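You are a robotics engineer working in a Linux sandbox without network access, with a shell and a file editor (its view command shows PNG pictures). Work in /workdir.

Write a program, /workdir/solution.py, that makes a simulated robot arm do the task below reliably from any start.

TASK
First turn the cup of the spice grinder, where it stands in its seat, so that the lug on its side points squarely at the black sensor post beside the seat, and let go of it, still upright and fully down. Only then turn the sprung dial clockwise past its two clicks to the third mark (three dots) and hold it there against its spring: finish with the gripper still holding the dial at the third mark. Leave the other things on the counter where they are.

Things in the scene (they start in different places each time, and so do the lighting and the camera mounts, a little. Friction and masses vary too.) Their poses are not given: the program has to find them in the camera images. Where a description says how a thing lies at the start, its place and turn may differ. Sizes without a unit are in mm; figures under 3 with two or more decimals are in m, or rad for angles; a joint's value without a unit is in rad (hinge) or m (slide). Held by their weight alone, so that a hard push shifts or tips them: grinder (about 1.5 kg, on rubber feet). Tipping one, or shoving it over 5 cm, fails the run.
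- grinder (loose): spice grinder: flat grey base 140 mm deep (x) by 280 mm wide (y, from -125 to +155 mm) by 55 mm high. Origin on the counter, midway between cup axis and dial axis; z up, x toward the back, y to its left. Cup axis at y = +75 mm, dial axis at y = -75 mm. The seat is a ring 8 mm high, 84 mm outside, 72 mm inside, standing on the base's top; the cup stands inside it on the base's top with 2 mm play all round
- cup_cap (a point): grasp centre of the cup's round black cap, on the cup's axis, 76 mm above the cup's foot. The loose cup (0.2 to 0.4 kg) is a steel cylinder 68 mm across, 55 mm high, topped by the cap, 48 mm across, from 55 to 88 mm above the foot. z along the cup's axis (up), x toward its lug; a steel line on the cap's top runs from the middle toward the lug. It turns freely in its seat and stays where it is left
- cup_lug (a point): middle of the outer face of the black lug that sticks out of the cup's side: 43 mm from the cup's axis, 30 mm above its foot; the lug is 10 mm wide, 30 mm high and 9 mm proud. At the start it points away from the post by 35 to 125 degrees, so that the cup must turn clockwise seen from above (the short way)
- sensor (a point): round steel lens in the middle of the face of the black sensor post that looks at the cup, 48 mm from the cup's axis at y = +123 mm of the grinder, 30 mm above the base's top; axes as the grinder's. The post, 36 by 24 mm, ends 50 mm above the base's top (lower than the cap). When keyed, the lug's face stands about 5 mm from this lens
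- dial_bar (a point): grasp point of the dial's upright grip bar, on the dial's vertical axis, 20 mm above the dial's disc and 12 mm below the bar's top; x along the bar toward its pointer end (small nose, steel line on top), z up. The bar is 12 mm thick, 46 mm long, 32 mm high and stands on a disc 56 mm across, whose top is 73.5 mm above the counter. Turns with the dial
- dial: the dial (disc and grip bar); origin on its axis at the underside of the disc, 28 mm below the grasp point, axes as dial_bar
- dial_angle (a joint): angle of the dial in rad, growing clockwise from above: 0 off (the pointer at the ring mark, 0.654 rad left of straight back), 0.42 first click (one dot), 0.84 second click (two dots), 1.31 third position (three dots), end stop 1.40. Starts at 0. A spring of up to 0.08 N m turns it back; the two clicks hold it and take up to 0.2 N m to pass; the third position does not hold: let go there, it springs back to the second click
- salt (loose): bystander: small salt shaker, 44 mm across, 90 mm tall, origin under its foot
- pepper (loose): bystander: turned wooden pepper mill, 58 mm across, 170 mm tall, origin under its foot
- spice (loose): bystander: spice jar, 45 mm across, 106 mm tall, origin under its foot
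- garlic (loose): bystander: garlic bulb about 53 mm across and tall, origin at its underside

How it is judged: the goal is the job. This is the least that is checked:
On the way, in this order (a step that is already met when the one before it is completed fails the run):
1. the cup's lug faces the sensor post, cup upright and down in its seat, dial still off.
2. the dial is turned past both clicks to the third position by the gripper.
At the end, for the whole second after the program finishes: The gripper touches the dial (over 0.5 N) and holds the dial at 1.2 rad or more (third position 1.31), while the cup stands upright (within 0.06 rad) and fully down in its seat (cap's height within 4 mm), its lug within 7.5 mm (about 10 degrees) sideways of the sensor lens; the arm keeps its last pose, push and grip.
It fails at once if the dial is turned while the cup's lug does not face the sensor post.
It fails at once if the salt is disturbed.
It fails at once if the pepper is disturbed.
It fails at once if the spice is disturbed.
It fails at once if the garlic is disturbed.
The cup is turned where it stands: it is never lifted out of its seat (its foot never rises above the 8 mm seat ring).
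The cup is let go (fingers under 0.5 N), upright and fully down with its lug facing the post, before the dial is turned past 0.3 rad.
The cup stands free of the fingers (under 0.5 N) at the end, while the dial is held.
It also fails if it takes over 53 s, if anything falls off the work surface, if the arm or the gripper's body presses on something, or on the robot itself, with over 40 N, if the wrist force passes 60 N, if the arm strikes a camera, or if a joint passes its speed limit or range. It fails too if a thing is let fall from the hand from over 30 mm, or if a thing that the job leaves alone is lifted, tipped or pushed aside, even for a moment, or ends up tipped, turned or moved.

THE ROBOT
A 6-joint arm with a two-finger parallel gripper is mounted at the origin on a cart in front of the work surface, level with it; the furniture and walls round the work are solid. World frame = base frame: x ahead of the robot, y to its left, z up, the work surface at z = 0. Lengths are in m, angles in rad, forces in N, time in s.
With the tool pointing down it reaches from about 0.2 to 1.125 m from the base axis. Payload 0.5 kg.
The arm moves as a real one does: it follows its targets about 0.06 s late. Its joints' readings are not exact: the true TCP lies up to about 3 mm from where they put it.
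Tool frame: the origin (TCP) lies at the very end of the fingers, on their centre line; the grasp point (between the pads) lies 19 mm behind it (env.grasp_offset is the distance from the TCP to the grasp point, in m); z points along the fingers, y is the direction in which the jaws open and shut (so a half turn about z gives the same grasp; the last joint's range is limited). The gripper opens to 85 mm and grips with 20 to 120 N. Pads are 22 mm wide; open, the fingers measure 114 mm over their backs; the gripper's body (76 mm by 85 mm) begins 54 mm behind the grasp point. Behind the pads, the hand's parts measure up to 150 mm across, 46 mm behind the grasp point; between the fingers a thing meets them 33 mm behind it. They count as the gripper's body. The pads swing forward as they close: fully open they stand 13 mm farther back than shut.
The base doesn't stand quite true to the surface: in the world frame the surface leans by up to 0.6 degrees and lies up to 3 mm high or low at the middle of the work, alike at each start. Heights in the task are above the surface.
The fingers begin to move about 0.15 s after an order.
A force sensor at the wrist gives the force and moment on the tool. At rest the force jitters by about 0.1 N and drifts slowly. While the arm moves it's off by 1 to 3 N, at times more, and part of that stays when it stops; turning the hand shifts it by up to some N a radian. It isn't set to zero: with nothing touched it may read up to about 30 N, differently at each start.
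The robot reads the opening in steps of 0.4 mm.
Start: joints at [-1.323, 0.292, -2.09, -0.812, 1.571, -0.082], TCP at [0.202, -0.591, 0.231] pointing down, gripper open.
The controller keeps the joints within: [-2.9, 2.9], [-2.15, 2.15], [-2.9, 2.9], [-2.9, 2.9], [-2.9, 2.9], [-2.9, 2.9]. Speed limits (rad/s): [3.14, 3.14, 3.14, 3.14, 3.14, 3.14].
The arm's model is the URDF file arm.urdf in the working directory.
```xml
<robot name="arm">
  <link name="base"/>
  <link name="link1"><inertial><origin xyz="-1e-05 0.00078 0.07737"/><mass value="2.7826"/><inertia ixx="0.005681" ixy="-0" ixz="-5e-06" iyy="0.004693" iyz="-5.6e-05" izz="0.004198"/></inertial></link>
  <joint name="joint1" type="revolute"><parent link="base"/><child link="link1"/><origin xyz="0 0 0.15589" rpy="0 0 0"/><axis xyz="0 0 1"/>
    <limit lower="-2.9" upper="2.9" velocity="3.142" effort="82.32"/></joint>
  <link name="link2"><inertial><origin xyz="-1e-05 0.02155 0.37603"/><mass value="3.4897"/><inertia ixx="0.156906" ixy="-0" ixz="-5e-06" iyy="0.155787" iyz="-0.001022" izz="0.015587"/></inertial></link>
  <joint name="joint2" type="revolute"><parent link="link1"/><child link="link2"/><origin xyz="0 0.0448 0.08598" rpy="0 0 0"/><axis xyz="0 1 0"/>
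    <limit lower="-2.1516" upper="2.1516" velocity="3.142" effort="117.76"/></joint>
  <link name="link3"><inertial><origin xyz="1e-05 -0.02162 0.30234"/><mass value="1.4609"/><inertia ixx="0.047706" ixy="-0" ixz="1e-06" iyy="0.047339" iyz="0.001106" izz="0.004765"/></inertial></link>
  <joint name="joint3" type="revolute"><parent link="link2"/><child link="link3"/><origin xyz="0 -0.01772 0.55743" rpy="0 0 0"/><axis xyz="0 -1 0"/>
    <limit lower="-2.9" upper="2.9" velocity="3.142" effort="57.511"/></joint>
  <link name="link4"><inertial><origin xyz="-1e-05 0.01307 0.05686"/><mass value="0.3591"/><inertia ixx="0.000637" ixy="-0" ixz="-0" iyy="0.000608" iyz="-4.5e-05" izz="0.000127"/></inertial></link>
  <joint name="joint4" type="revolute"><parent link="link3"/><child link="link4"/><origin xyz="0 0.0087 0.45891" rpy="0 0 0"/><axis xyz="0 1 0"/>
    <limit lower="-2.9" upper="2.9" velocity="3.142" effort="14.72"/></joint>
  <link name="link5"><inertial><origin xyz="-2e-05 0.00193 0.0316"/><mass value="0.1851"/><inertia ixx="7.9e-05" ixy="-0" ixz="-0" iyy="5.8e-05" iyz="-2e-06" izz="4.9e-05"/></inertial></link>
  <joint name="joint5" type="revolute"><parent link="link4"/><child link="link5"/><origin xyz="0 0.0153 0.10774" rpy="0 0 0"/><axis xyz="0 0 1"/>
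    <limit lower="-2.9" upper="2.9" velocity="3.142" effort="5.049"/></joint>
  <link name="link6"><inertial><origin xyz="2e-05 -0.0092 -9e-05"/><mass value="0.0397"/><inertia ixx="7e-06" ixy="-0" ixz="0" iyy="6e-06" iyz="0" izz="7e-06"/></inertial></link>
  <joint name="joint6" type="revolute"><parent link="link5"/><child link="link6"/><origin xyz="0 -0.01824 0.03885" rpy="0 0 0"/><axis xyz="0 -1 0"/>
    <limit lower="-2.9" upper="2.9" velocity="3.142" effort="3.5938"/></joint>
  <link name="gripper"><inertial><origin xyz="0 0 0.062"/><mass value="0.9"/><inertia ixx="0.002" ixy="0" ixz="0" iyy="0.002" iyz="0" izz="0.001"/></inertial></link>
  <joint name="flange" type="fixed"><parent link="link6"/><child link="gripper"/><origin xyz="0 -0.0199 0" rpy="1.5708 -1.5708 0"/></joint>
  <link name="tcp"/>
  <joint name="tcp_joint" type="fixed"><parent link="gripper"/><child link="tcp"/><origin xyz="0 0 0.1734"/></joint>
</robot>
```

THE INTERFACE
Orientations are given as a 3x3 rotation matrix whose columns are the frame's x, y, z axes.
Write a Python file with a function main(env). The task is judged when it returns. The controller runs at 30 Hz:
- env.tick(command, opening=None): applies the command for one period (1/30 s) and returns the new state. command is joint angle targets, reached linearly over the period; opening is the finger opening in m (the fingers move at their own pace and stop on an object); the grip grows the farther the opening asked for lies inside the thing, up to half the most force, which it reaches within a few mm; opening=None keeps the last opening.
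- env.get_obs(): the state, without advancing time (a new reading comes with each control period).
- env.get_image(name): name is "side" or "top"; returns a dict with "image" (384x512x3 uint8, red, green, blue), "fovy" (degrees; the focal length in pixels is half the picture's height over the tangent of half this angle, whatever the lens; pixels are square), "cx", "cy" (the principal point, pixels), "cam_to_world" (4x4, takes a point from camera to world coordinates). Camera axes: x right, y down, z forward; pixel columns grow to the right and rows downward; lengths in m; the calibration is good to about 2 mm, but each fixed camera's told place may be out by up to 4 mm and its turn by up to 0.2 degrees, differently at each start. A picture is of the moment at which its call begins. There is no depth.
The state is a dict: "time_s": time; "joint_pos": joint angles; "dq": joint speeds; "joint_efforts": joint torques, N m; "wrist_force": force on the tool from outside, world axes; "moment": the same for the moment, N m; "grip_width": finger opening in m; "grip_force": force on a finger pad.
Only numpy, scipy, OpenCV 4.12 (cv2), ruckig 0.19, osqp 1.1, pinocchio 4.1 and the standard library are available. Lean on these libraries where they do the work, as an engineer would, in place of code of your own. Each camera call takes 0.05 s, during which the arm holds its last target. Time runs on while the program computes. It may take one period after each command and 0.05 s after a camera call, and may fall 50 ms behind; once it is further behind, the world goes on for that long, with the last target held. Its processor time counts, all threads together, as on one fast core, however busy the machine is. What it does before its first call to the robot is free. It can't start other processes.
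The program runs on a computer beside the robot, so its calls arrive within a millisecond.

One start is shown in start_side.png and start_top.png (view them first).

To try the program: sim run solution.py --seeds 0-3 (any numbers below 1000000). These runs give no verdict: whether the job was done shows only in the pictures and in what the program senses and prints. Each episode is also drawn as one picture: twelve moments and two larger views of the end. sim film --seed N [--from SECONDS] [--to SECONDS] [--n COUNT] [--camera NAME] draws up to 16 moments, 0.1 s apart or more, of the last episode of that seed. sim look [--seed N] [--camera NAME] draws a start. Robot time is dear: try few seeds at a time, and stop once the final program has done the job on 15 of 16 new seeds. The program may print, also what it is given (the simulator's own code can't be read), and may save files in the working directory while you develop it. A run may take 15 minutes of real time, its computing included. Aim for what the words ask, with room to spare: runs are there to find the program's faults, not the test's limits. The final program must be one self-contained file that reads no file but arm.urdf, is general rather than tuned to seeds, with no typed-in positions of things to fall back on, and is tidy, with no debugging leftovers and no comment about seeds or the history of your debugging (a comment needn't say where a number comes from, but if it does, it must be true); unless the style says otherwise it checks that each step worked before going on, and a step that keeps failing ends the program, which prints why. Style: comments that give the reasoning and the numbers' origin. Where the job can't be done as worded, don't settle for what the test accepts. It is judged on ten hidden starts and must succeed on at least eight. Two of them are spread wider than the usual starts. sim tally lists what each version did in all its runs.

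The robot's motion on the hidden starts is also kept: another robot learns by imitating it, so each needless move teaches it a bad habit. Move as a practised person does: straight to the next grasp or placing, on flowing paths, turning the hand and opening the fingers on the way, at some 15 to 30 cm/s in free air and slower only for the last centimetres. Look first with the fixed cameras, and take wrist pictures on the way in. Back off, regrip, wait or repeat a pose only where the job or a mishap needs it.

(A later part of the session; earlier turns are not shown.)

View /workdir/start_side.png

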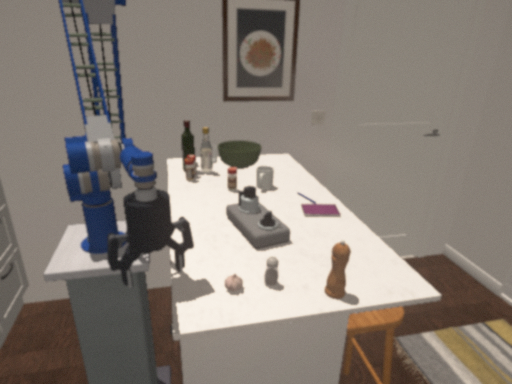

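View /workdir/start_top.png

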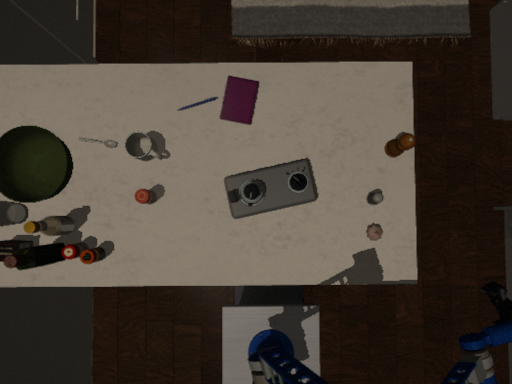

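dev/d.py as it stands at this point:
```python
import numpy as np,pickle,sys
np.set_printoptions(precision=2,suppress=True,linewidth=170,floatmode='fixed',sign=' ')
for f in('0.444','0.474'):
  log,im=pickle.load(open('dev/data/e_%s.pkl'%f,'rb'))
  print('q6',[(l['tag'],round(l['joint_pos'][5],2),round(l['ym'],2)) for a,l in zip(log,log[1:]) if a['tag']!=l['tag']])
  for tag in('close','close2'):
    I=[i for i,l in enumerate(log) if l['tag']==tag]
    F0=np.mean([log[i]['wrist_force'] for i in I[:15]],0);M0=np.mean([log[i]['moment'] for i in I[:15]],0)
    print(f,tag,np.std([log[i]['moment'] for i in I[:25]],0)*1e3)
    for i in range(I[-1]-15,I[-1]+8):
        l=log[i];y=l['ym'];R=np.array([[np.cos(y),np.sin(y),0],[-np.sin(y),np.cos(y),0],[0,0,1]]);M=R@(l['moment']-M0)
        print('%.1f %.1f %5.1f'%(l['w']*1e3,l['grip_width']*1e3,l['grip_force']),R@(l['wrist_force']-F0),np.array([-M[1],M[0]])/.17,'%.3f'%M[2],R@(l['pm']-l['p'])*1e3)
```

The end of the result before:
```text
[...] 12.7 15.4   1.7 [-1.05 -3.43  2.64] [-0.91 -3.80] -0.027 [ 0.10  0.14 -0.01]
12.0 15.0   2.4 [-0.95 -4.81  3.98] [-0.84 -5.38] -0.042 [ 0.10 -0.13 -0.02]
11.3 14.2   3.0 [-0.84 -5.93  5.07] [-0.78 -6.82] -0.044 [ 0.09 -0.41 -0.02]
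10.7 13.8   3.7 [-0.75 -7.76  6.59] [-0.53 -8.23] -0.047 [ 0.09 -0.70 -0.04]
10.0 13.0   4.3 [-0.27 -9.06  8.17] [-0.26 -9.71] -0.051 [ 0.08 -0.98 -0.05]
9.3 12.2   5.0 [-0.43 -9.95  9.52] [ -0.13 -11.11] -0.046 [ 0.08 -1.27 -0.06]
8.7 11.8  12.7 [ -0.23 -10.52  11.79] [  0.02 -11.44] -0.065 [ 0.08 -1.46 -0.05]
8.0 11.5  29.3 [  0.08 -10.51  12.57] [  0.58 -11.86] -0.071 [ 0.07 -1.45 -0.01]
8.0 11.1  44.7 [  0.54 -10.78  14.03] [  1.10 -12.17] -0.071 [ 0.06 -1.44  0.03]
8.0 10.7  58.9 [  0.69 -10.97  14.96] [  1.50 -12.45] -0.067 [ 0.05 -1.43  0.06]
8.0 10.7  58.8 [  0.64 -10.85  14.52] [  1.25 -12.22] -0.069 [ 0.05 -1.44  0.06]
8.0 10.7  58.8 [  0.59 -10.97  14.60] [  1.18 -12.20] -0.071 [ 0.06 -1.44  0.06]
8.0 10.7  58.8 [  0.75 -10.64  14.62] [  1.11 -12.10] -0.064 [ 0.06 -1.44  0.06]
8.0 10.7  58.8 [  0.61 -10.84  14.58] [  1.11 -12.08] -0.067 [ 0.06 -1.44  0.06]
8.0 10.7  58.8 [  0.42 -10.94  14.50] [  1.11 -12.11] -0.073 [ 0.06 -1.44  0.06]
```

```bash
cd /workdir; cat > dev/d.py <<'E'
import numpy as np,pickle,sys
np.set_printoptions(precision=3,suppress=True,linewidth=170,floatmode='fixed',sign=' ')
for f in('0.444','0.474'):
  log,im=pickle.load(open('dev/data/e_%s.pkl'%f,'rb'))
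  print(f)
  for tag,L in [('start',log[:5])]+[(t,[l for l in log if l['tag']==t][-8:]) for t in('rest','rest1','rest2','open','rest3')]:
    y=L[-1]['ym'];R=np.array([[np.cos(y),np.sin(y),0],[-np.sin(y),np.cos(y),0],[0,0,1]])
    F=np.mean([l['wrist_force'] for l in L],0);M=np.mean([l['moment'] for l in L],0)
    print('%6s %.2f'%(tag,y),'world',F,M,'tool',R@F,R@M)
E
python dev/d.py
```

```text
0.444
 start -1.24 world [ 0.835 -5.039 -2.367] [ 0.012  0.000  0.009] tool [ 5.037 -0.841 -2.367] [ 0.004  0.012  0.009]
  rest -1.17 world [ 0.844 -4.975 -2.374] [ 0.016  0.006  0.006] tool [ 4.914 -1.147 -2.374] [ 0.000  0.017  0.006]
 rest1 -2.45 world [-0.684 -5.190 -2.252] [-0.009 -0.022  0.074] tool [ 3.832  3.567 -2.252] [ 0.021  0.011  0.074]
 rest2 -1.67 world [ 0.333 -5.194 -2.210] [ 0.009 -0.010  0.038] tool [ 5.137  0.831 -2.210] [ 0.009  0.010  0.038]
  open -2.45 world [-0.543 -4.974 -2.327] [-0.012 -0.026  0.073] tool [ 3.591  3.484 -2.327] [ 0.025  0.012  0.073]
 rest3 -2.17 world [-0.219 -5.060 -2.100] [ 0.000 -0.017  0.065] tool [ 4.290  2.692 -2.100] [ 0.014  0.010  0.065]
0.474
 start -1.24 world [-0.228 -1.986 -7.761] [ 0.042 -0.115  0.029] tool [ 1.805 -0.859 -7.761] [ 0.123  0.002  0.029]
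  rest -1.77 world [-0.394 -2.313 -7.585] [-0.014 -0.107  0.036] tool [ 2.345  0.072 -7.585] [ 0.108  0.007  0.036]
 rest1 -2.73 world [-0.849 -2.271 -7.619] [-0.091 -0.037  0.022] tool [ 1.679  1.749 -7.619] [ 0.098 -0.002  0.022]
 rest2 -2.73 world [-0.814 -2.261 -7.663] [-0.090 -0.034  0.020] tool [ 1.643  1.754 -7.663] [ 0.096 -0.004  0.020]
  open -2.73 world [-0.717 -2.127 -7.540] [-0.092 -0.035  0.021] tool [ 1.501  1.669 -7.540] [ 0.098 -0.004  0.021]
 rest3 -2.77 world [-0.795 -2.148 -7.509] [-0.091 -0.034  0.022] tool [ 1.522  1.712 -7.509] [ 0.097 -0.002  0.022]
```

```bash
cd /workdir; cat > solution.py <<'E'
"""Key the spice grinder's cup to its sensor post, then turn the dial to the third mark and hold it.

The top camera finds the cup, its lug and the dial. Camera and arm together can be several mm
out, while the cup has 2 mm of play and the grinder slides easily, so the last millimetres are
found by touch: the hand centres itself as it closes, and gives way to side loads as it turns.

Units are m, rad, N and s. Yaw grows anticlockwise seen from above. Heights are above the counter.
"""
from dataclasses import dataclass

import cv2
import numpy as np
import pinocchio as pin
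import ruckig
from scipy import ndimage, optimize, special

PERIOD = 1 / 30

# The grinder, from the task's description.
BASE_TOP = 0.055
CUP_TO_DIAL = 0.150
CUP_TO_POST = 0.060  # to the post's middle: 48 mm to its face and half its 24 mm depth
POST_TOP = BASE_TOP + 0.050
CAP_RADIUS, CAP_BOTTOM, CAP_TOP = 0.024, BASE_TOP + 0.055, BASE_TOP + 0.088
LUG_MIDDLE = BASE_TOP + 0.030
DISC_RADIUS, DISC_TOP = 0.028, 0.0735
BAR_THICKNESS, BAR_TOP = 0.012, DISC_TOP + 0.032
DIAL_OFF = 0.654  # the pointer at "off", left of the grinder's straight back
THIRD_MARK = 1.31

# The lug may be 10 degrees out, less up to 3 for the cup's play in its seat.
LUG_TOLERANCE = np.radians(7)
TRAVEL_HEIGHT = 0.22  # 50 mm over the pepper mill, the tallest thing on the way in
HOP_HEIGHT = CAP_TOP + 0.022  # between cup and dial only the cap is in the way
WRIST_RANGE = 2.75  # joint 6 stops at 2.9
ATTEMPTS = 3


@dataclass(frozen=True)
class Grasp:
    name: str
    width: float  # of the thing between the pads
    height: float  # of the TCP
    opening: float  # on the way in
    squeeze: float  # how far inside the thing the opening is ordered: about 20 N per mm, measured


# Both heights leave the fingertips about 10 mm over what lies below (surface and TCP may each be
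# 3 mm out; at the cap's width the pads stand a few mm back) and over 20 mm of pad on the thing.
# The cap is met with the camera's whole error, so it gets 11 mm of room a side, and a light grip
# is enough to turn it. The bar gets a firm one, so that it cannot twist between the pads.
CAP = Grasp("cap", 2 * CAP_RADIUS, CAP_BOTTOM + 0.007, 0.070, 0.0015)
BAR = Grasp("dial's bar", BAR_THICKNESS, DISC_TOP + 0.010, 0.032, 0.003)


class Failure(Exception):
    """A step that cannot be made to work; the message says why."""


def heading(angle):
    """Horizontal unit vector(s) at the given yaw."""
    return np.stack([np.cos(angle), np.sin(angle)], axis=-1)


def wrap(angle):
    return (angle + np.pi) % (2 * np.pi) - np.pi


# ---------------------------------------------------------------------------------------- seeing

class TopView:
    """A grey picture from the top camera (about 3 mm a pixel), addressed in world coordinates."""

    def __init__(self, shot):
        self.grey = shot["image"].astype(np.float32).mean(axis=2)
        focal = self.grey.shape[0] / 2 / np.tan(np.radians(shot["fovy"]) / 2)
        lens = np.array([[focal, 0, shot["cx"]], [0, focal, shot["cy"]], [0, 0, 1]])
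        pose = np.asarray(shot["cam_to_world"])
        self.eye = pose[:2, 3]
        self.projection = lens @ np.linalg.inv(pose)[:3]

    def homography(self, z):
        """Takes (x, y, 1) at height z to pixels."""
        return self.projection @ np.array([[1, 0, 0], [0, 1, 0], [0, 0, z], [0, 0, 1]])

    def pixel(self, xy, z):
        return cv2.perspectiveTransform(xy.reshape(1, -1, 2), self.homography(z)).reshape(xy.shape)

    def brightness(self, xy, z):
        uv = np.moveaxis(self.pixel(xy, z), -1, 0)
        return ndimage.map_coordinates(self.grey, uv[::-1], order=1, mode="nearest")

    def pixels_within(self, radius, centre, z):
        """Offsets from the centre, and grey values, of the pixels inside a circle at height z."""
        reach = np.arange(-12, 13)
        uv = np.stack(np.meshgrid(reach, reach), axis=-1).reshape(-1, 2) + np.rint(self.pixel(centre, z))
        xy = cv2.perspectiveTransform(uv[None], np.linalg.inv(self.homography(z)))[0]
        xy = xy[np.linalg.norm(xy - centre, axis=1) < radius]
        return xy - centre, self.brightness(xy, z)


def level(grey):
    """Log brightness: its differences are contrasts, which hardly change with the lighting."""
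    return np.log(grey + 5)  # the offset keeps the noise of near-black pixels down


def contrast(bright, dark):
    """Capped, so that one strong edge cannot make up for missing ones."""
    return np.clip(bright - dark, -1.0, 0.6)


def dark_discs(view, radius, z):
    """The best (score, centre) candidates for a black disc that is lighter all round."""
    step, corner, size = 0.002, np.array([0.2, -0.6]), (400, 600)  # the counter within reach
    cell_to_world = np.array([[step, 0, corner[0]], [0, step, corner[1]], [0, 0, 1]])
    plan = cv2.warpPerspective(level(view.grey), view.homography(z) @ cell_to_world, size,
                               flags=cv2.INTER_LINEAR | cv2.WARP_INVERSE_MAP,
                               borderMode=cv2.BORDER_REPLICATE)

    def at(offset):
        return np.roll(plan, -np.rint(offset / step).astype(int), axis=(1, 0))

    spokes = heading(np.arange(16) * np.pi / 8)
    score = sum(contrast(at((radius + 0.0045) * d), at((radius - 0.006) * d)) for d in spokes)
    score = cv2.GaussianBlur(score / len(spokes), (0, 0), 0.8)
    rows, cols = np.nonzero(score == cv2.dilate(score, np.ones((11, 11))))
    best = np.argsort(-score[rows, cols])[:8]
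    return [(score[rows[i], cols[i]], corner + step * np.array([cols[i], rows[i]])) for i in best]


def fit_outline(view, centre, radius, z_top, z_bottom):
    """Refine the axis of an upright black cylinder from the edge of its silhouette."""
    spokes = heading(np.arange(48) * np.pi / 24)
    radii = radius + np.linspace(-0.005, 0.005, 41)
    design = np.column_stack([spokes, np.ones(len(spokes))])
    for _ in range(3):
        # On the camera's side the outline is the cylinder's foot, on the far side its top.
        points = centre + spokes[:, None] * radii[:, None]
        near = spokes @ (view.eye - centre) > 0
        profiles = np.where(near[:, None], view.brightness(points, z_bottom), view.brightness(points, z_top))
        slopes = ndimage.gaussian_filter1d(profiles, 4, axis=1, order=1, mode="nearest")
        edges_mm = 1000 * (radii[slopes.argmax(axis=1)] - radius)
        fit = optimize.least_squares(lambda p: design @ p - edges_mm, np.zeros(3), jac=lambda p: design.copy(),
                                     loss="cauchy", f_scale=0.5)
        centre = centre + fit.x[:2] / 1000
    return centre


def fit_cap(view, guess):
    # The outline's far side fits best 6 mm under the cap's top (from trial pictures).
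    return fit_outline(view, guess, CAP_RADIUS, CAP_TOP - 0.006, CAP_BOTTOM)


def find_grinder(view):
    """The cup's and the dial's axes: two black discs 150 mm apart, in line with a black post."""
    caps = dark_discs(view, CAP_RADIUS, (CAP_TOP + CAP_BOTTOM) / 2)
    matches = []
    for dial_score, dial in dark_discs(view, DISC_RADIUS, DISC_TOP):
        for cap_score, cup in caps:
            gap = np.linalg.norm(cup - dial)
            if abs(gap - CUP_TO_DIAL) > 0.012:
                continue
            left = (cup - dial) / gap
            post, back = cup + CUP_TO_POST * left, np.array([left[1], -left[0]])
            on_post = view.brightness(post + np.outer([-0.008, 0, 0.008], back), POST_TOP)
            beside = view.brightness(post + np.outer([-0.05, -0.04, 0.04, 0.05], back), BASE_TOP)
            score = dial_score + cap_score + contrast(level(beside.mean()), level(on_post.mean()))
            matches.append((score, cup, dial))
    score, cup, dial = max(matches, key=lambda match: match[0], default=(0, None, None))
    if score < 1.4:  # in trial pictures the grinder scored about 1.7 of 1.8, other pairs under 1.4
        return None
    return fit_cap(view, cup), fit_outline(view, dial, DISC_RADIUS, DISC_TOP, DISC_TOP)


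def read_steel_line(view, cup):
    """Yaw of the line on the cap, and its correlation with a blurred line from the middle out."""
    offsets, grey = view.pixels_within(CAP_RADIUS - 0.0045, cup, CAP_TOP)
    yaws = np.radians(np.arange(0, 360, 0.5))
    along, across = heading(yaws) @ offsets.T, heading(yaws + np.pi / 2) @ offsets.T
    blur, start = 0.002, 0.003  # both fitted to trial pictures
    lines = np.exp(-0.5 * (across / blur) ** 2) * special.ndtr((along - start) / blur)
    match = np.nan_to_num(np.array([np.corrcoef(line, grey)[0, 1] for line in lines]))
    return yaws[match.argmax()], match.max()


def read_lug(view, cup, near_yaw):
    """Yaw of the lug, as a dark patch 10 mm wide on the seat ring, and that patch's contrast."""
    yaws = near_yaw + np.radians(np.arange(-12, 12.1, 0.25))

    def strip(sideways):
        out, side = (grid.reshape(-1, 1) for grid in np.meshgrid(np.linspace(0.037, 0.042, 4), sideways))
        points = cup + heading(yaws)[:, None] * out + heading(yaws + np.pi / 2)[:, None] * side
        # The lug's side shows as well as its top, so the patch centres on its middle height.
        return level(view.brightness(points, LUG_MIDDLE)).mean(axis=1)

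    flank = np.linspace(0.006, 0.009, 4)
    darkness = strip(np.r_[flank, -flank]) - strip(np.linspace(-0.004, 0.004, 9))
    return yaws[darkness.argmax()], max(darkness.max(), 0.0)


def lug_yaw(view, cup):
    """Where the lug points, or None if the cap cannot be seen.

    The steel line is unmistakable but only a pixel wide. The lug is three times as far out, so it
    gives the finer angle, but shadows can blur it: it is weighted by its contrast.
    """
    line, match = read_steel_line(view, cup)
    if match < 0.75:  # a cap in plain view matched over 0.9 in trial pictures
        return None
    lug, darkness = read_lug(view, cup, line)
    return line + (lug - line) * darkness ** 2 / (darkness ** 2 + 0.4 ** 2)


# ---------------------------------------------------------------------------------------- moving

def ramp(distance, speed, acceleration):
    """Progress, period by period, of a jerk-limited move from rest to rest."""
    request, trajectory = ruckig.InputParameter(1), ruckig.Trajectory(1)
    request.current_position, request.target_position = [0.0], [float(distance)]
    request.max_velocity, request.max_acceleration = [speed], [acceleration]
    request.max_jerk = [6 * acceleration]
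    ruckig.Ruckig(1).calculate(request, trajectory)
    times = np.arange(PERIOD, trajectory.duration + PERIOD, PERIOD)
    return [trajectory.at_time(min(t, trajectory.duration))[0][0] for t in times]


def bend(start, corner, end):
    """Points of the parabola that rounds a corner."""
    t = np.linspace(0, 1, 40)[:, None]
    return (1 - t) ** 2 * start + 2 * t * (1 - t) * corner + t ** 2 * end


def beyond(value, band):
    """The part of a value that lies outside +-band."""
    return value - np.clip(value, -band, band)


class Arm:
    """The arm with its tool pointing down: a TCP position, and the yaw of the tool's x axis."""

    CLOSING_SPEED = 0.030
    TOUCH = 0.3  # side load of a first touch: about ten times the noise, under what tips the cup
    BUMP = 10.0  # upward force that means a finger has landed on something
    LEVER = 0.17  # from the force sensor to the pads, measured as moment over force
    # The arm's stiffness measured about 4 N/mm, and it answers about 0.1 s late: giving way at
    # 1.2 mm/s per N (a loop gain of 5 /s) is as fast as stays well damped.
    GIVE = 0.0012
    SLACK = 1.0  # loads below this are friction and sensor drift
    AXIS_GAIN = 0.0015  # m per N and rad turned: about critically damped together with GIVE

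    def __init__(self, env):
        self.env = env
        self.model = pin.buildModelFromUrdf("arm.urdf")
        self.data = self.model.createData()
        self.tcp = self.model.getFrameId("tcp")
        self.state = env.get_obs()
        self.joints = np.array(self.state["joint_pos"])
        self.position = self.pose(self.joints).translation
        self.yaw = self.measured_yaw()
        self.opening = None
        self.zero = np.zeros(3)

    def pose(self, joints):
        pin.framesForwardKinematics(self.model, self.data, np.asarray(joints))
        return self.data.oMf[self.tcp].copy()

    def measured_yaw(self):
        x_axis = self.pose(self.state["joint_pos"]).rotation[:, 0]
        return np.arctan2(x_axis[1], x_axis[0])

    def solve(self, position, yaw, joints):
        """Inverse kinematics by Newton steps from nearby joints."""
        c, s = heading(yaw)
        rotation = np.array([[c, s, 0], [s, -c, 0], [0, 0, -1]])
        for _ in range(4):
            pose = self.pose(joints)
            error = np.r_[position - pose.translation, pin.log3(rotation @ pose.rotation.T)]
            jacobian = pin.computeFrameJacobian(self.model, self.data, joints, self.tcp, pin.LOCAL_WORLD_ALIGNED)
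            joints = joints + np.linalg.solve(jacobian, error)
        return joints

    def wrist_angle(self, xy, yaw):
        """Joint 6 with the hand at xy and yaw. With the tool down it moves as minus the yaw."""
        joints = self.joints
        for position in np.linspace(self.position, [*xy, self.position[2]], 10):
            joints = self.solve(position, self.yaw, joints)
        return joints[5] - (yaw - self.yaw)

    def tick(self):
        """Send the present position, yaw and opening for one period."""
        self.joints = self.solve(self.position, self.yaw, self.joints)
        if np.any(self.joints < self.model.lowerPositionLimit) or np.any(self.joints > self.model.upperPositionLimit):
            raise Failure("the move would take a joint out of its range")
        self.state = self.env.tick(self.joints, self.opening)

    def axes(self):
        """Columns: along the pads, across the jaws, up."""
        return pin.rpy.rpyToMatrix(0.0, 0.0, self.yaw)

    def load(self):
        """Force on the pads, in axes().

        Side loads are taken from the moment: it measured four times less noisy than the force,
        and its offset turns with the hand, so that one zero lasts through a turn.
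        """
        moment = pin.rpy.rpyToMatrix(0.0, 0.0, -self.measured_yaw()) @ self.state["moment"]
        return np.array([-moment[1] / self.LEVER, moment[0] / self.LEVER, self.state["wrist_force"][2]]) - self.zero

    def give_way(self):
        """Move one period's worth with the load, keeping a light press down; returns the excess."""
        excess = beyond(self.load() - [0, 0, self.SLACK], self.SLACK)
        self.position = self.position + self.axes() @ np.clip(excess, -15, 15) * self.GIVE * PERIOD
        return excess

    def reach(self, xy, yaw, grasp, cruise_height, opening):
        """One flowing move up, across and down onto a grasp, setting yaw and opening on the way.

        Returns False if a finger landed on something.
        """
        start, goal, up = self.position, np.array([*xy, grasp.height]), np.array([0, 0, 1.0])
        top_start = np.array([*start[:2], max(start[2], cruise_height)])
        top_goal = np.array([*xy, cruise_height])
        across = top_goal - top_start
        span = max(np.linalg.norm(across), 1e-6)
        # The bends leave the hand moving vertically while there is anything between its fingers.
        rise = top_start[2] - start[2]
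        points = np.vstack([
            start,
            bend(top_start - up * min(rise, 0.030), top_start, top_start + across * min(0.45, 0.06 / span)),
            bend(top_goal - across * min(0.45, 0.12 / span), top_goal, goal + up * 0.033),
            goal])
        lengths = np.r_[0, np.cumsum(np.linalg.norm(np.diff(points, axis=0), axis=1))]
        first_yaw, rest_force = self.yaw, self.state["wrist_force"][2]
        # A short hop has tighter bends, so it is taken more slowly.
        for length in ramp(lengths[-1], 0.30 if span > 0.3 else 0.20, 0.6):
            self.position = np.array([np.interp(length, lengths, column) for column in points.T])
            share = np.clip((length - lengths[1]) / (lengths[-2] - lengths[1]), 0, 1)
            self.yaw = first_yaw + (yaw - first_yaw) * share ** 2 * (3 - 2 * share)
            if share > 0.3:
                self.opening = opening
            self.tick()
            if share == 1 and self.state["wrist_force"][2] - rest_force > self.BUMP:
                return False
        return True

    def close(self, grasp):
        """Close on a thing and centre the hand on it. Returns the horizontal shift this took.

        The opening at which the first pad touches tells how far off centre the thing stands, and
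        the load tells to which side. The hand steps there while the fingers go on closing.
        """
        self.zero, readings = np.zeros(3), []
        across, offset, moved, held = self.axes()[:, 1], None, 0.0, 0
        shut = grasp.width - grasp.squeeze
        for count in range(int(((self.opening - shut) / self.CLOSING_SPEED + 0.8) / PERIOD)):
            self.opening = max(shut, self.opening - self.CLOSING_SPEED * PERIOD)
            self.tick()
            load = self.load()
            if count < 6:  # the fingers start 0.15 s late: time enough to zero the sensor
                readings.append(load)
                if count == 5:
                    self.zero = np.mean(readings[2:], axis=0)
                continue
            gripping = self.state["grip_force"] > 10
            if offset is None and (gripping or abs(load[1]) > self.TOUCH):
                offset = np.sign(load[1]) * max(self.state["grip_width"] - grasp.width, 0) / 2
            if offset is not None:
                step = np.clip(offset - moved, -0.05 * PERIOD, 0.05 * PERIOD)
                self.position, moved = self.position + step * across, moved + step
            if gripping:
                self.give_way()
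                held += 1
                if held == 4:  # by now the grip has built up
                    break
        return moved * across[:2]

    def holds(self, grasp):
        """Both pads press, at the thing's width. A bar twisted between them would read wider."""
        return self.state["grip_force"] > 10 and -0.003 < self.state["grip_width"] - grasp.width < 0.001

    def turn(self, angle):
        """Turn the held thing about its own axis. Returns where that axis was felt to be.

        Closing centres the thing across the jaws but not along the pads. An axis that lies off
        along them shows as a load across the jaws as soon as the hand turns; the hand gives way to
        that load, and learns from it the point to swing about.
        """
        first_yaw, axis_offset = self.yaw, 0.0
        for turned in ramp(angle, 1.2, 3.0) + [angle] * 3:  # three periods more cover the arm's lag
            step = first_yaw + turned - self.yaw
            self.position = self.position - axis_offset * step * self.axes()[:, 1]
            self.yaw += step
            self.tick()
            axis_offset = np.clip(axis_offset - self.AXIS_GAIN * self.give_way()[1] * step, -0.010, 0.010)
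            if np.linalg.norm(self.load()) > 35:  # well before the 60 N limit at the wrist
                raise Failure("something jams the turn")
        if abs(wrap(self.measured_yaw() - self.yaw)) > 0.03:
            raise Failure("the wrist did not follow the turn")
        return self.position[:2] + axis_offset * heading(self.yaw)

    def release(self, grasp):
        """Open, and wait only until the pads are clear."""
        self.opening = max(self.opening, grasp.opening)
        for _ in range(30):
            self.tick()
            if self.state["grip_width"] > grasp.width + 0.004 and self.state["grip_force"] < 0.5:
                return
        raise Failure(f"the fingers do not let go of the {grasp.name}")


# --------------------------------------------------------------------------------------- the job

class Job:
    def __init__(self, env):
        self.env = env
        self.arm = Arm(env)
        self.cup, self.dial, lug = self.survey()  # both axes as the camera sees them
        self.post_yaw = np.arctan2(*(self.cup - self.dial)[::-1])
        self.lug_error = wrap(lug - self.post_yaw)
        self.shift = np.zeros(2)  # from the camera's coordinates to the arm's, learnt by touch
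        self.cruise_height = TRAVEL_HEIGHT

        # The pads lie along the bar. Of the grasps half a turn apart, take the one that keeps the
        # dial's turn nearest the middle of the wrist's range.
        bar_yaw = self.post_yaw - np.pi / 2 + DIAL_OFF
        midway = self.arm.wrist_angle(self.dial, bar_yaw - THIRD_MARK / 2)
        self.bar_yaw = bar_yaw + np.pi * round(midway / np.pi)

    def look(self):
        return TopView(self.env.get_image("top"))

    def survey(self):
        for _ in range(ATTEMPTS):
            view = self.look()
            axes = find_grinder(view)
            lug = None if axes is None else lug_yaw(view, axes[0])
            if lug is not None:
                return *axes, lug
        raise Failure("the top camera does not show the grinder's cup and dial")

    def go_to(self, grasp, xy, yaw):
        """Bring the open fingers round a thing; if one lands on it, come again opened wider."""
        for attempt in range(ATTEMPTS):
            opening = min(grasp.opening + 0.015 * attempt, 0.085)
            arrived = self.arm.reach(xy + self.shift, yaw, grasp, self.cruise_height, opening)
            self.cruise_height = HOP_HEIGHT
            if arrived:
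                return
            print(f"A finger landed on the {grasp.name}.")
        raise Failure(f"the fingers do not get round the {grasp.name}")

    def grip(self, grasp, xy, yaw):
        """Close on the thing that the fingers stand round, with a fresh approach if that fails."""
        for attempt in range(ATTEMPTS):
            if attempt:
                print(f"No proper grip on the {grasp.name}; taking it again.")
                self.arm.release(grasp)
                self.go_to(grasp, xy, yaw)
            self.shift = self.shift + self.arm.close(grasp)
            if self.arm.holds(grasp):
                return
        raise Failure(f"no proper grip on the {grasp.name}")

    def turn_cup(self):
        # With the jaws along the dial's bar, the touch on the cap measures the camera's error in
        # just the direction that closing on the bar cannot. The wrist's range comes first.
        yaw = self.bar_yaw + np.pi / 2
        wrist = self.arm.wrist_angle(self.cup, yaw)
        yaw += beyond(wrist + self.lug_error / 2, WRIST_RANGE - abs(self.lug_error) / 2)
        self.go_to(CAP, self.cup, yaw)
        self.grip(CAP, self.cup, yaw)
        axis = self.arm.turn(-self.lug_error)
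        if not self.arm.holds(CAP):
            raise Failure("the cap slipped out of the fingers")
        # Across the jaws the first touch is the better measure; along the pads only the turn tells.
        self.shift = self.shift + heading(yaw) * (heading(yaw) @ (axis - self.cup - self.shift))
        self.arm.release(CAP)

    def cup_is_keyed(self):
        """Look at the cup. With the hand at the dial it is in view, so this costs no extra move."""
        view = self.look()
        cup = fit_cap(view, self.cup)
        lug = lug_yaw(view, cup)
        if lug is None:
            print("The cap is hidden; relying on the wrist's turn, during which the grip held.")
            return True
        self.cup, self.lug_error = cup, wrap(lug - self.post_yaw)
        print(f"The lug is seen {np.degrees(self.lug_error):+.1f} degrees from the post.")
        return abs(self.lug_error) < LUG_TOLERANCE

    def run(self):
        for _ in range(ATTEMPTS):
            self.turn_cup()
            self.go_to(BAR, self.dial, self.bar_yaw)
            if self.cup_is_keyed():
                break
        else:
            raise Failure("the lug does not come to face the post, so the dial is left off")
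        self.grip(BAR, self.dial, self.bar_yaw)
        self.arm.turn(-THIRD_MARK)
        if not self.arm.holds(BAR):
            raise Failure("the dial's bar slipped in the fingers")


def main(env):
    try:
        Job(env).run()
        print("Done: the cup is keyed and the dial is held at the third mark.")
    except Failure as reason:
        print(f"Stopped: {reason}.")
E
cat > dev/wrap_tail.py <<'E'

import pickle, time, sys
_main = main
def main(env):
    log=[];imgs=[];ev=[];tag=['start']
    _tick=Arm.tick
    def tick(self):
        _tick(self);M=self.pose(self.state['joint_pos'])
        log.append(dict(self.state,tag=tag[0],p=self.position.copy(),y=self.yaw,w=self.opening or .085,pm=M.translation.copy(),ym=self.yaw+wrap(self.measured_yaw()-self.yaw),load=self.load()))
    Arm.tick=tick
    def deco(n):
        f=getattr(Arm,n)
        def g(self,*a):
            tag[0]=n;i=len(log);p0=self.position.copy();r=f(self,*a);L=np.array([l['load'] for l in log[i+(7 if n=='close' else 0):]])
            if n in('close','turn'): print('  %s t=%.1f arg %s ret %s peak side %.1f z %.1f..%.1f end %s dp %s w %.1f f %.0f q6 %.2f'%(n,self.state['time_s'],np.round(np.degrees(a[0]),1) if n=='turn' else '',np.round((r if n=='close' else r-p0[:2])*1e3,1),np.linalg.norm(L[:,:2],axis=1).max(),L[:,2].min(),L[:,2].max(),L[-1].round(1),((self.position-p0)*1e3).round(1),self.state['grip_width']*1e3,self.state['grip_force'],self.joints[5]))
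            return r
        setattr(Arm,n,g)
    for n in('reach','close','turn','release'): deco(n)
    _look=Job.look
    def look(self):
        s=self.env.get_image('top');imgs.append(s);return TopView(s)
    Job.look=look
    _main(env)
    t=env.get_obs()['time_s'];imgs.append(env.get_image('top'));side=env.get_image('side')
    c,d=find_grinder(TopView(imgs[0]));py=np.arctan2(*(c-d)[::-1]);s='  t %.1f cup %s yaw %.0f'%(t,c.round(3),np.degrees(py)-90)
    for im in imgs:
        v=TopView(im);c2=fit_cap(v,c);a,m=read_steel_line(v,c2);b,k=read_lug(v,c2,a)
        s+=' | dc %s line %.1f (%.2f) lug %.1f (%.2f)'%(((c2-c)*1e3).round(1),np.degrees(wrap(a-py)),m,np.degrees(wrap(b-py)),k)
    print(s)
    pickle.dump((log,imgs,side),open('/workdir/dev/data/r_%.3f_%.3f.pkl'%tuple(c),'wb'))
E
cat > dev/tv3.py <<'E'
import sys;sys.path.insert(0,'.')
exec(open('dev/tv.py').read().split('tiles=[]')[0])
import solution as S
for n,s in shots:
    t=time.time();v=S.TopView(s);c,d=S.find_grinder(v);t1=time.time();l=S.lug_yaw(v,c)
    print(n,c.round(3),round(np.linalg.norm(c-d),4),round(np.degrees(l-np.arctan2(*(c-d)[::-1])),1),'%.3f %.3f'%(t1-t,time.time()-t1))
E
python dev/tv3.py
```

```text
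0764 [ 0.545 -0.005] 0.1502 50.1 0.232 0.120
3064 [0.444 0.271] 0.1507 74.9 0.163 0.078
1085 [0.632 0.076] 0.1508 101.9 0.094 0.117
5236 [0.474 0.131] 0.1517 39.2 0.177 0.107
7833 [0.585 0.009] 0.149 51.9 0.119 0.052
0143 [0.581 0.06 ] 0.1499 39.1 0.060 0.054
6 [0.559 0.074] 0.1497 66.6 0.065 0.046
7 [0.596 0.17 ] 0.1523 109.7 0.102 0.052
8 [0.537 0.157] 0.1481 70.0 0.082 0.054
9 [0.609 0.015] 0.1503 118.3 0.145 0.082
10 [0.567 0.13 ] 0.1476 112.8 0.099 0.115
11 [ 0.597 -0.023] 0.1527 49.2 0.206 0.069
12 [0.48  0.233] 0.1484 45.9 0.092 0.058
13 [0.633 0.189] 0.1535 36.4 0.110 0.113
14 [0.442 0.153] 0.1525 101.3 0.175 0.120
15 [0.541 0.198] 0.1532 68.7 0.195 0.076
16 [0.474 0.111] 0.1483 112.6 0.110 0.091
17 [ 0.627 -0.052] 0.1511 87.5 0.200 0.098
18 [0.587 0.113] 0.1494 90.4 0.183 0.113
19 [0.596 0.164] 0.1494 84.2 0.127 0.079
20 [ 0.624 -0.017] 0.1467 122.7 0.154 0.111
21 [0.57 0.03] 0.1493 45.5 0.153 0.131
22 [0.579 0.032] 0.1482 110.1 0.198 0.082
23 [0.638 0.175] 0.1488 55.3 0.101 0.124
24 [0.532 0.149] 0.1515 43.0 0.192 0.108
25 [ 0.473 -0.023] 0.1465 107.1 0.183 0.077
26 [0.475 0.026] 0.1499 51.2 0.081 0.077
27 [0.482 0.045] 0.1478 53.6 0.073 0.052
28 [0.58  0.077] 0.1512 122.0 0.048 0.052
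29 [0.436 0.047] 0.1498 70.5 0.060 0.052
30 [ 0.483 -0.016] 0.1494 44.9 0.051 0.052
31 [0.651 0.049] 0.1466 57.0 0.061 0.042
32 [0.474 0.069] 0.1504 97.1 0.199 0.113
33 [0.614 0.148] 0.1502 86.3 0.153 0.117
34 [0.514 0.031] 0.1521 117.5 0.110 0.079
35 [ 0.55  -0.018] 0.1478 115.4 0.147 0.118
```

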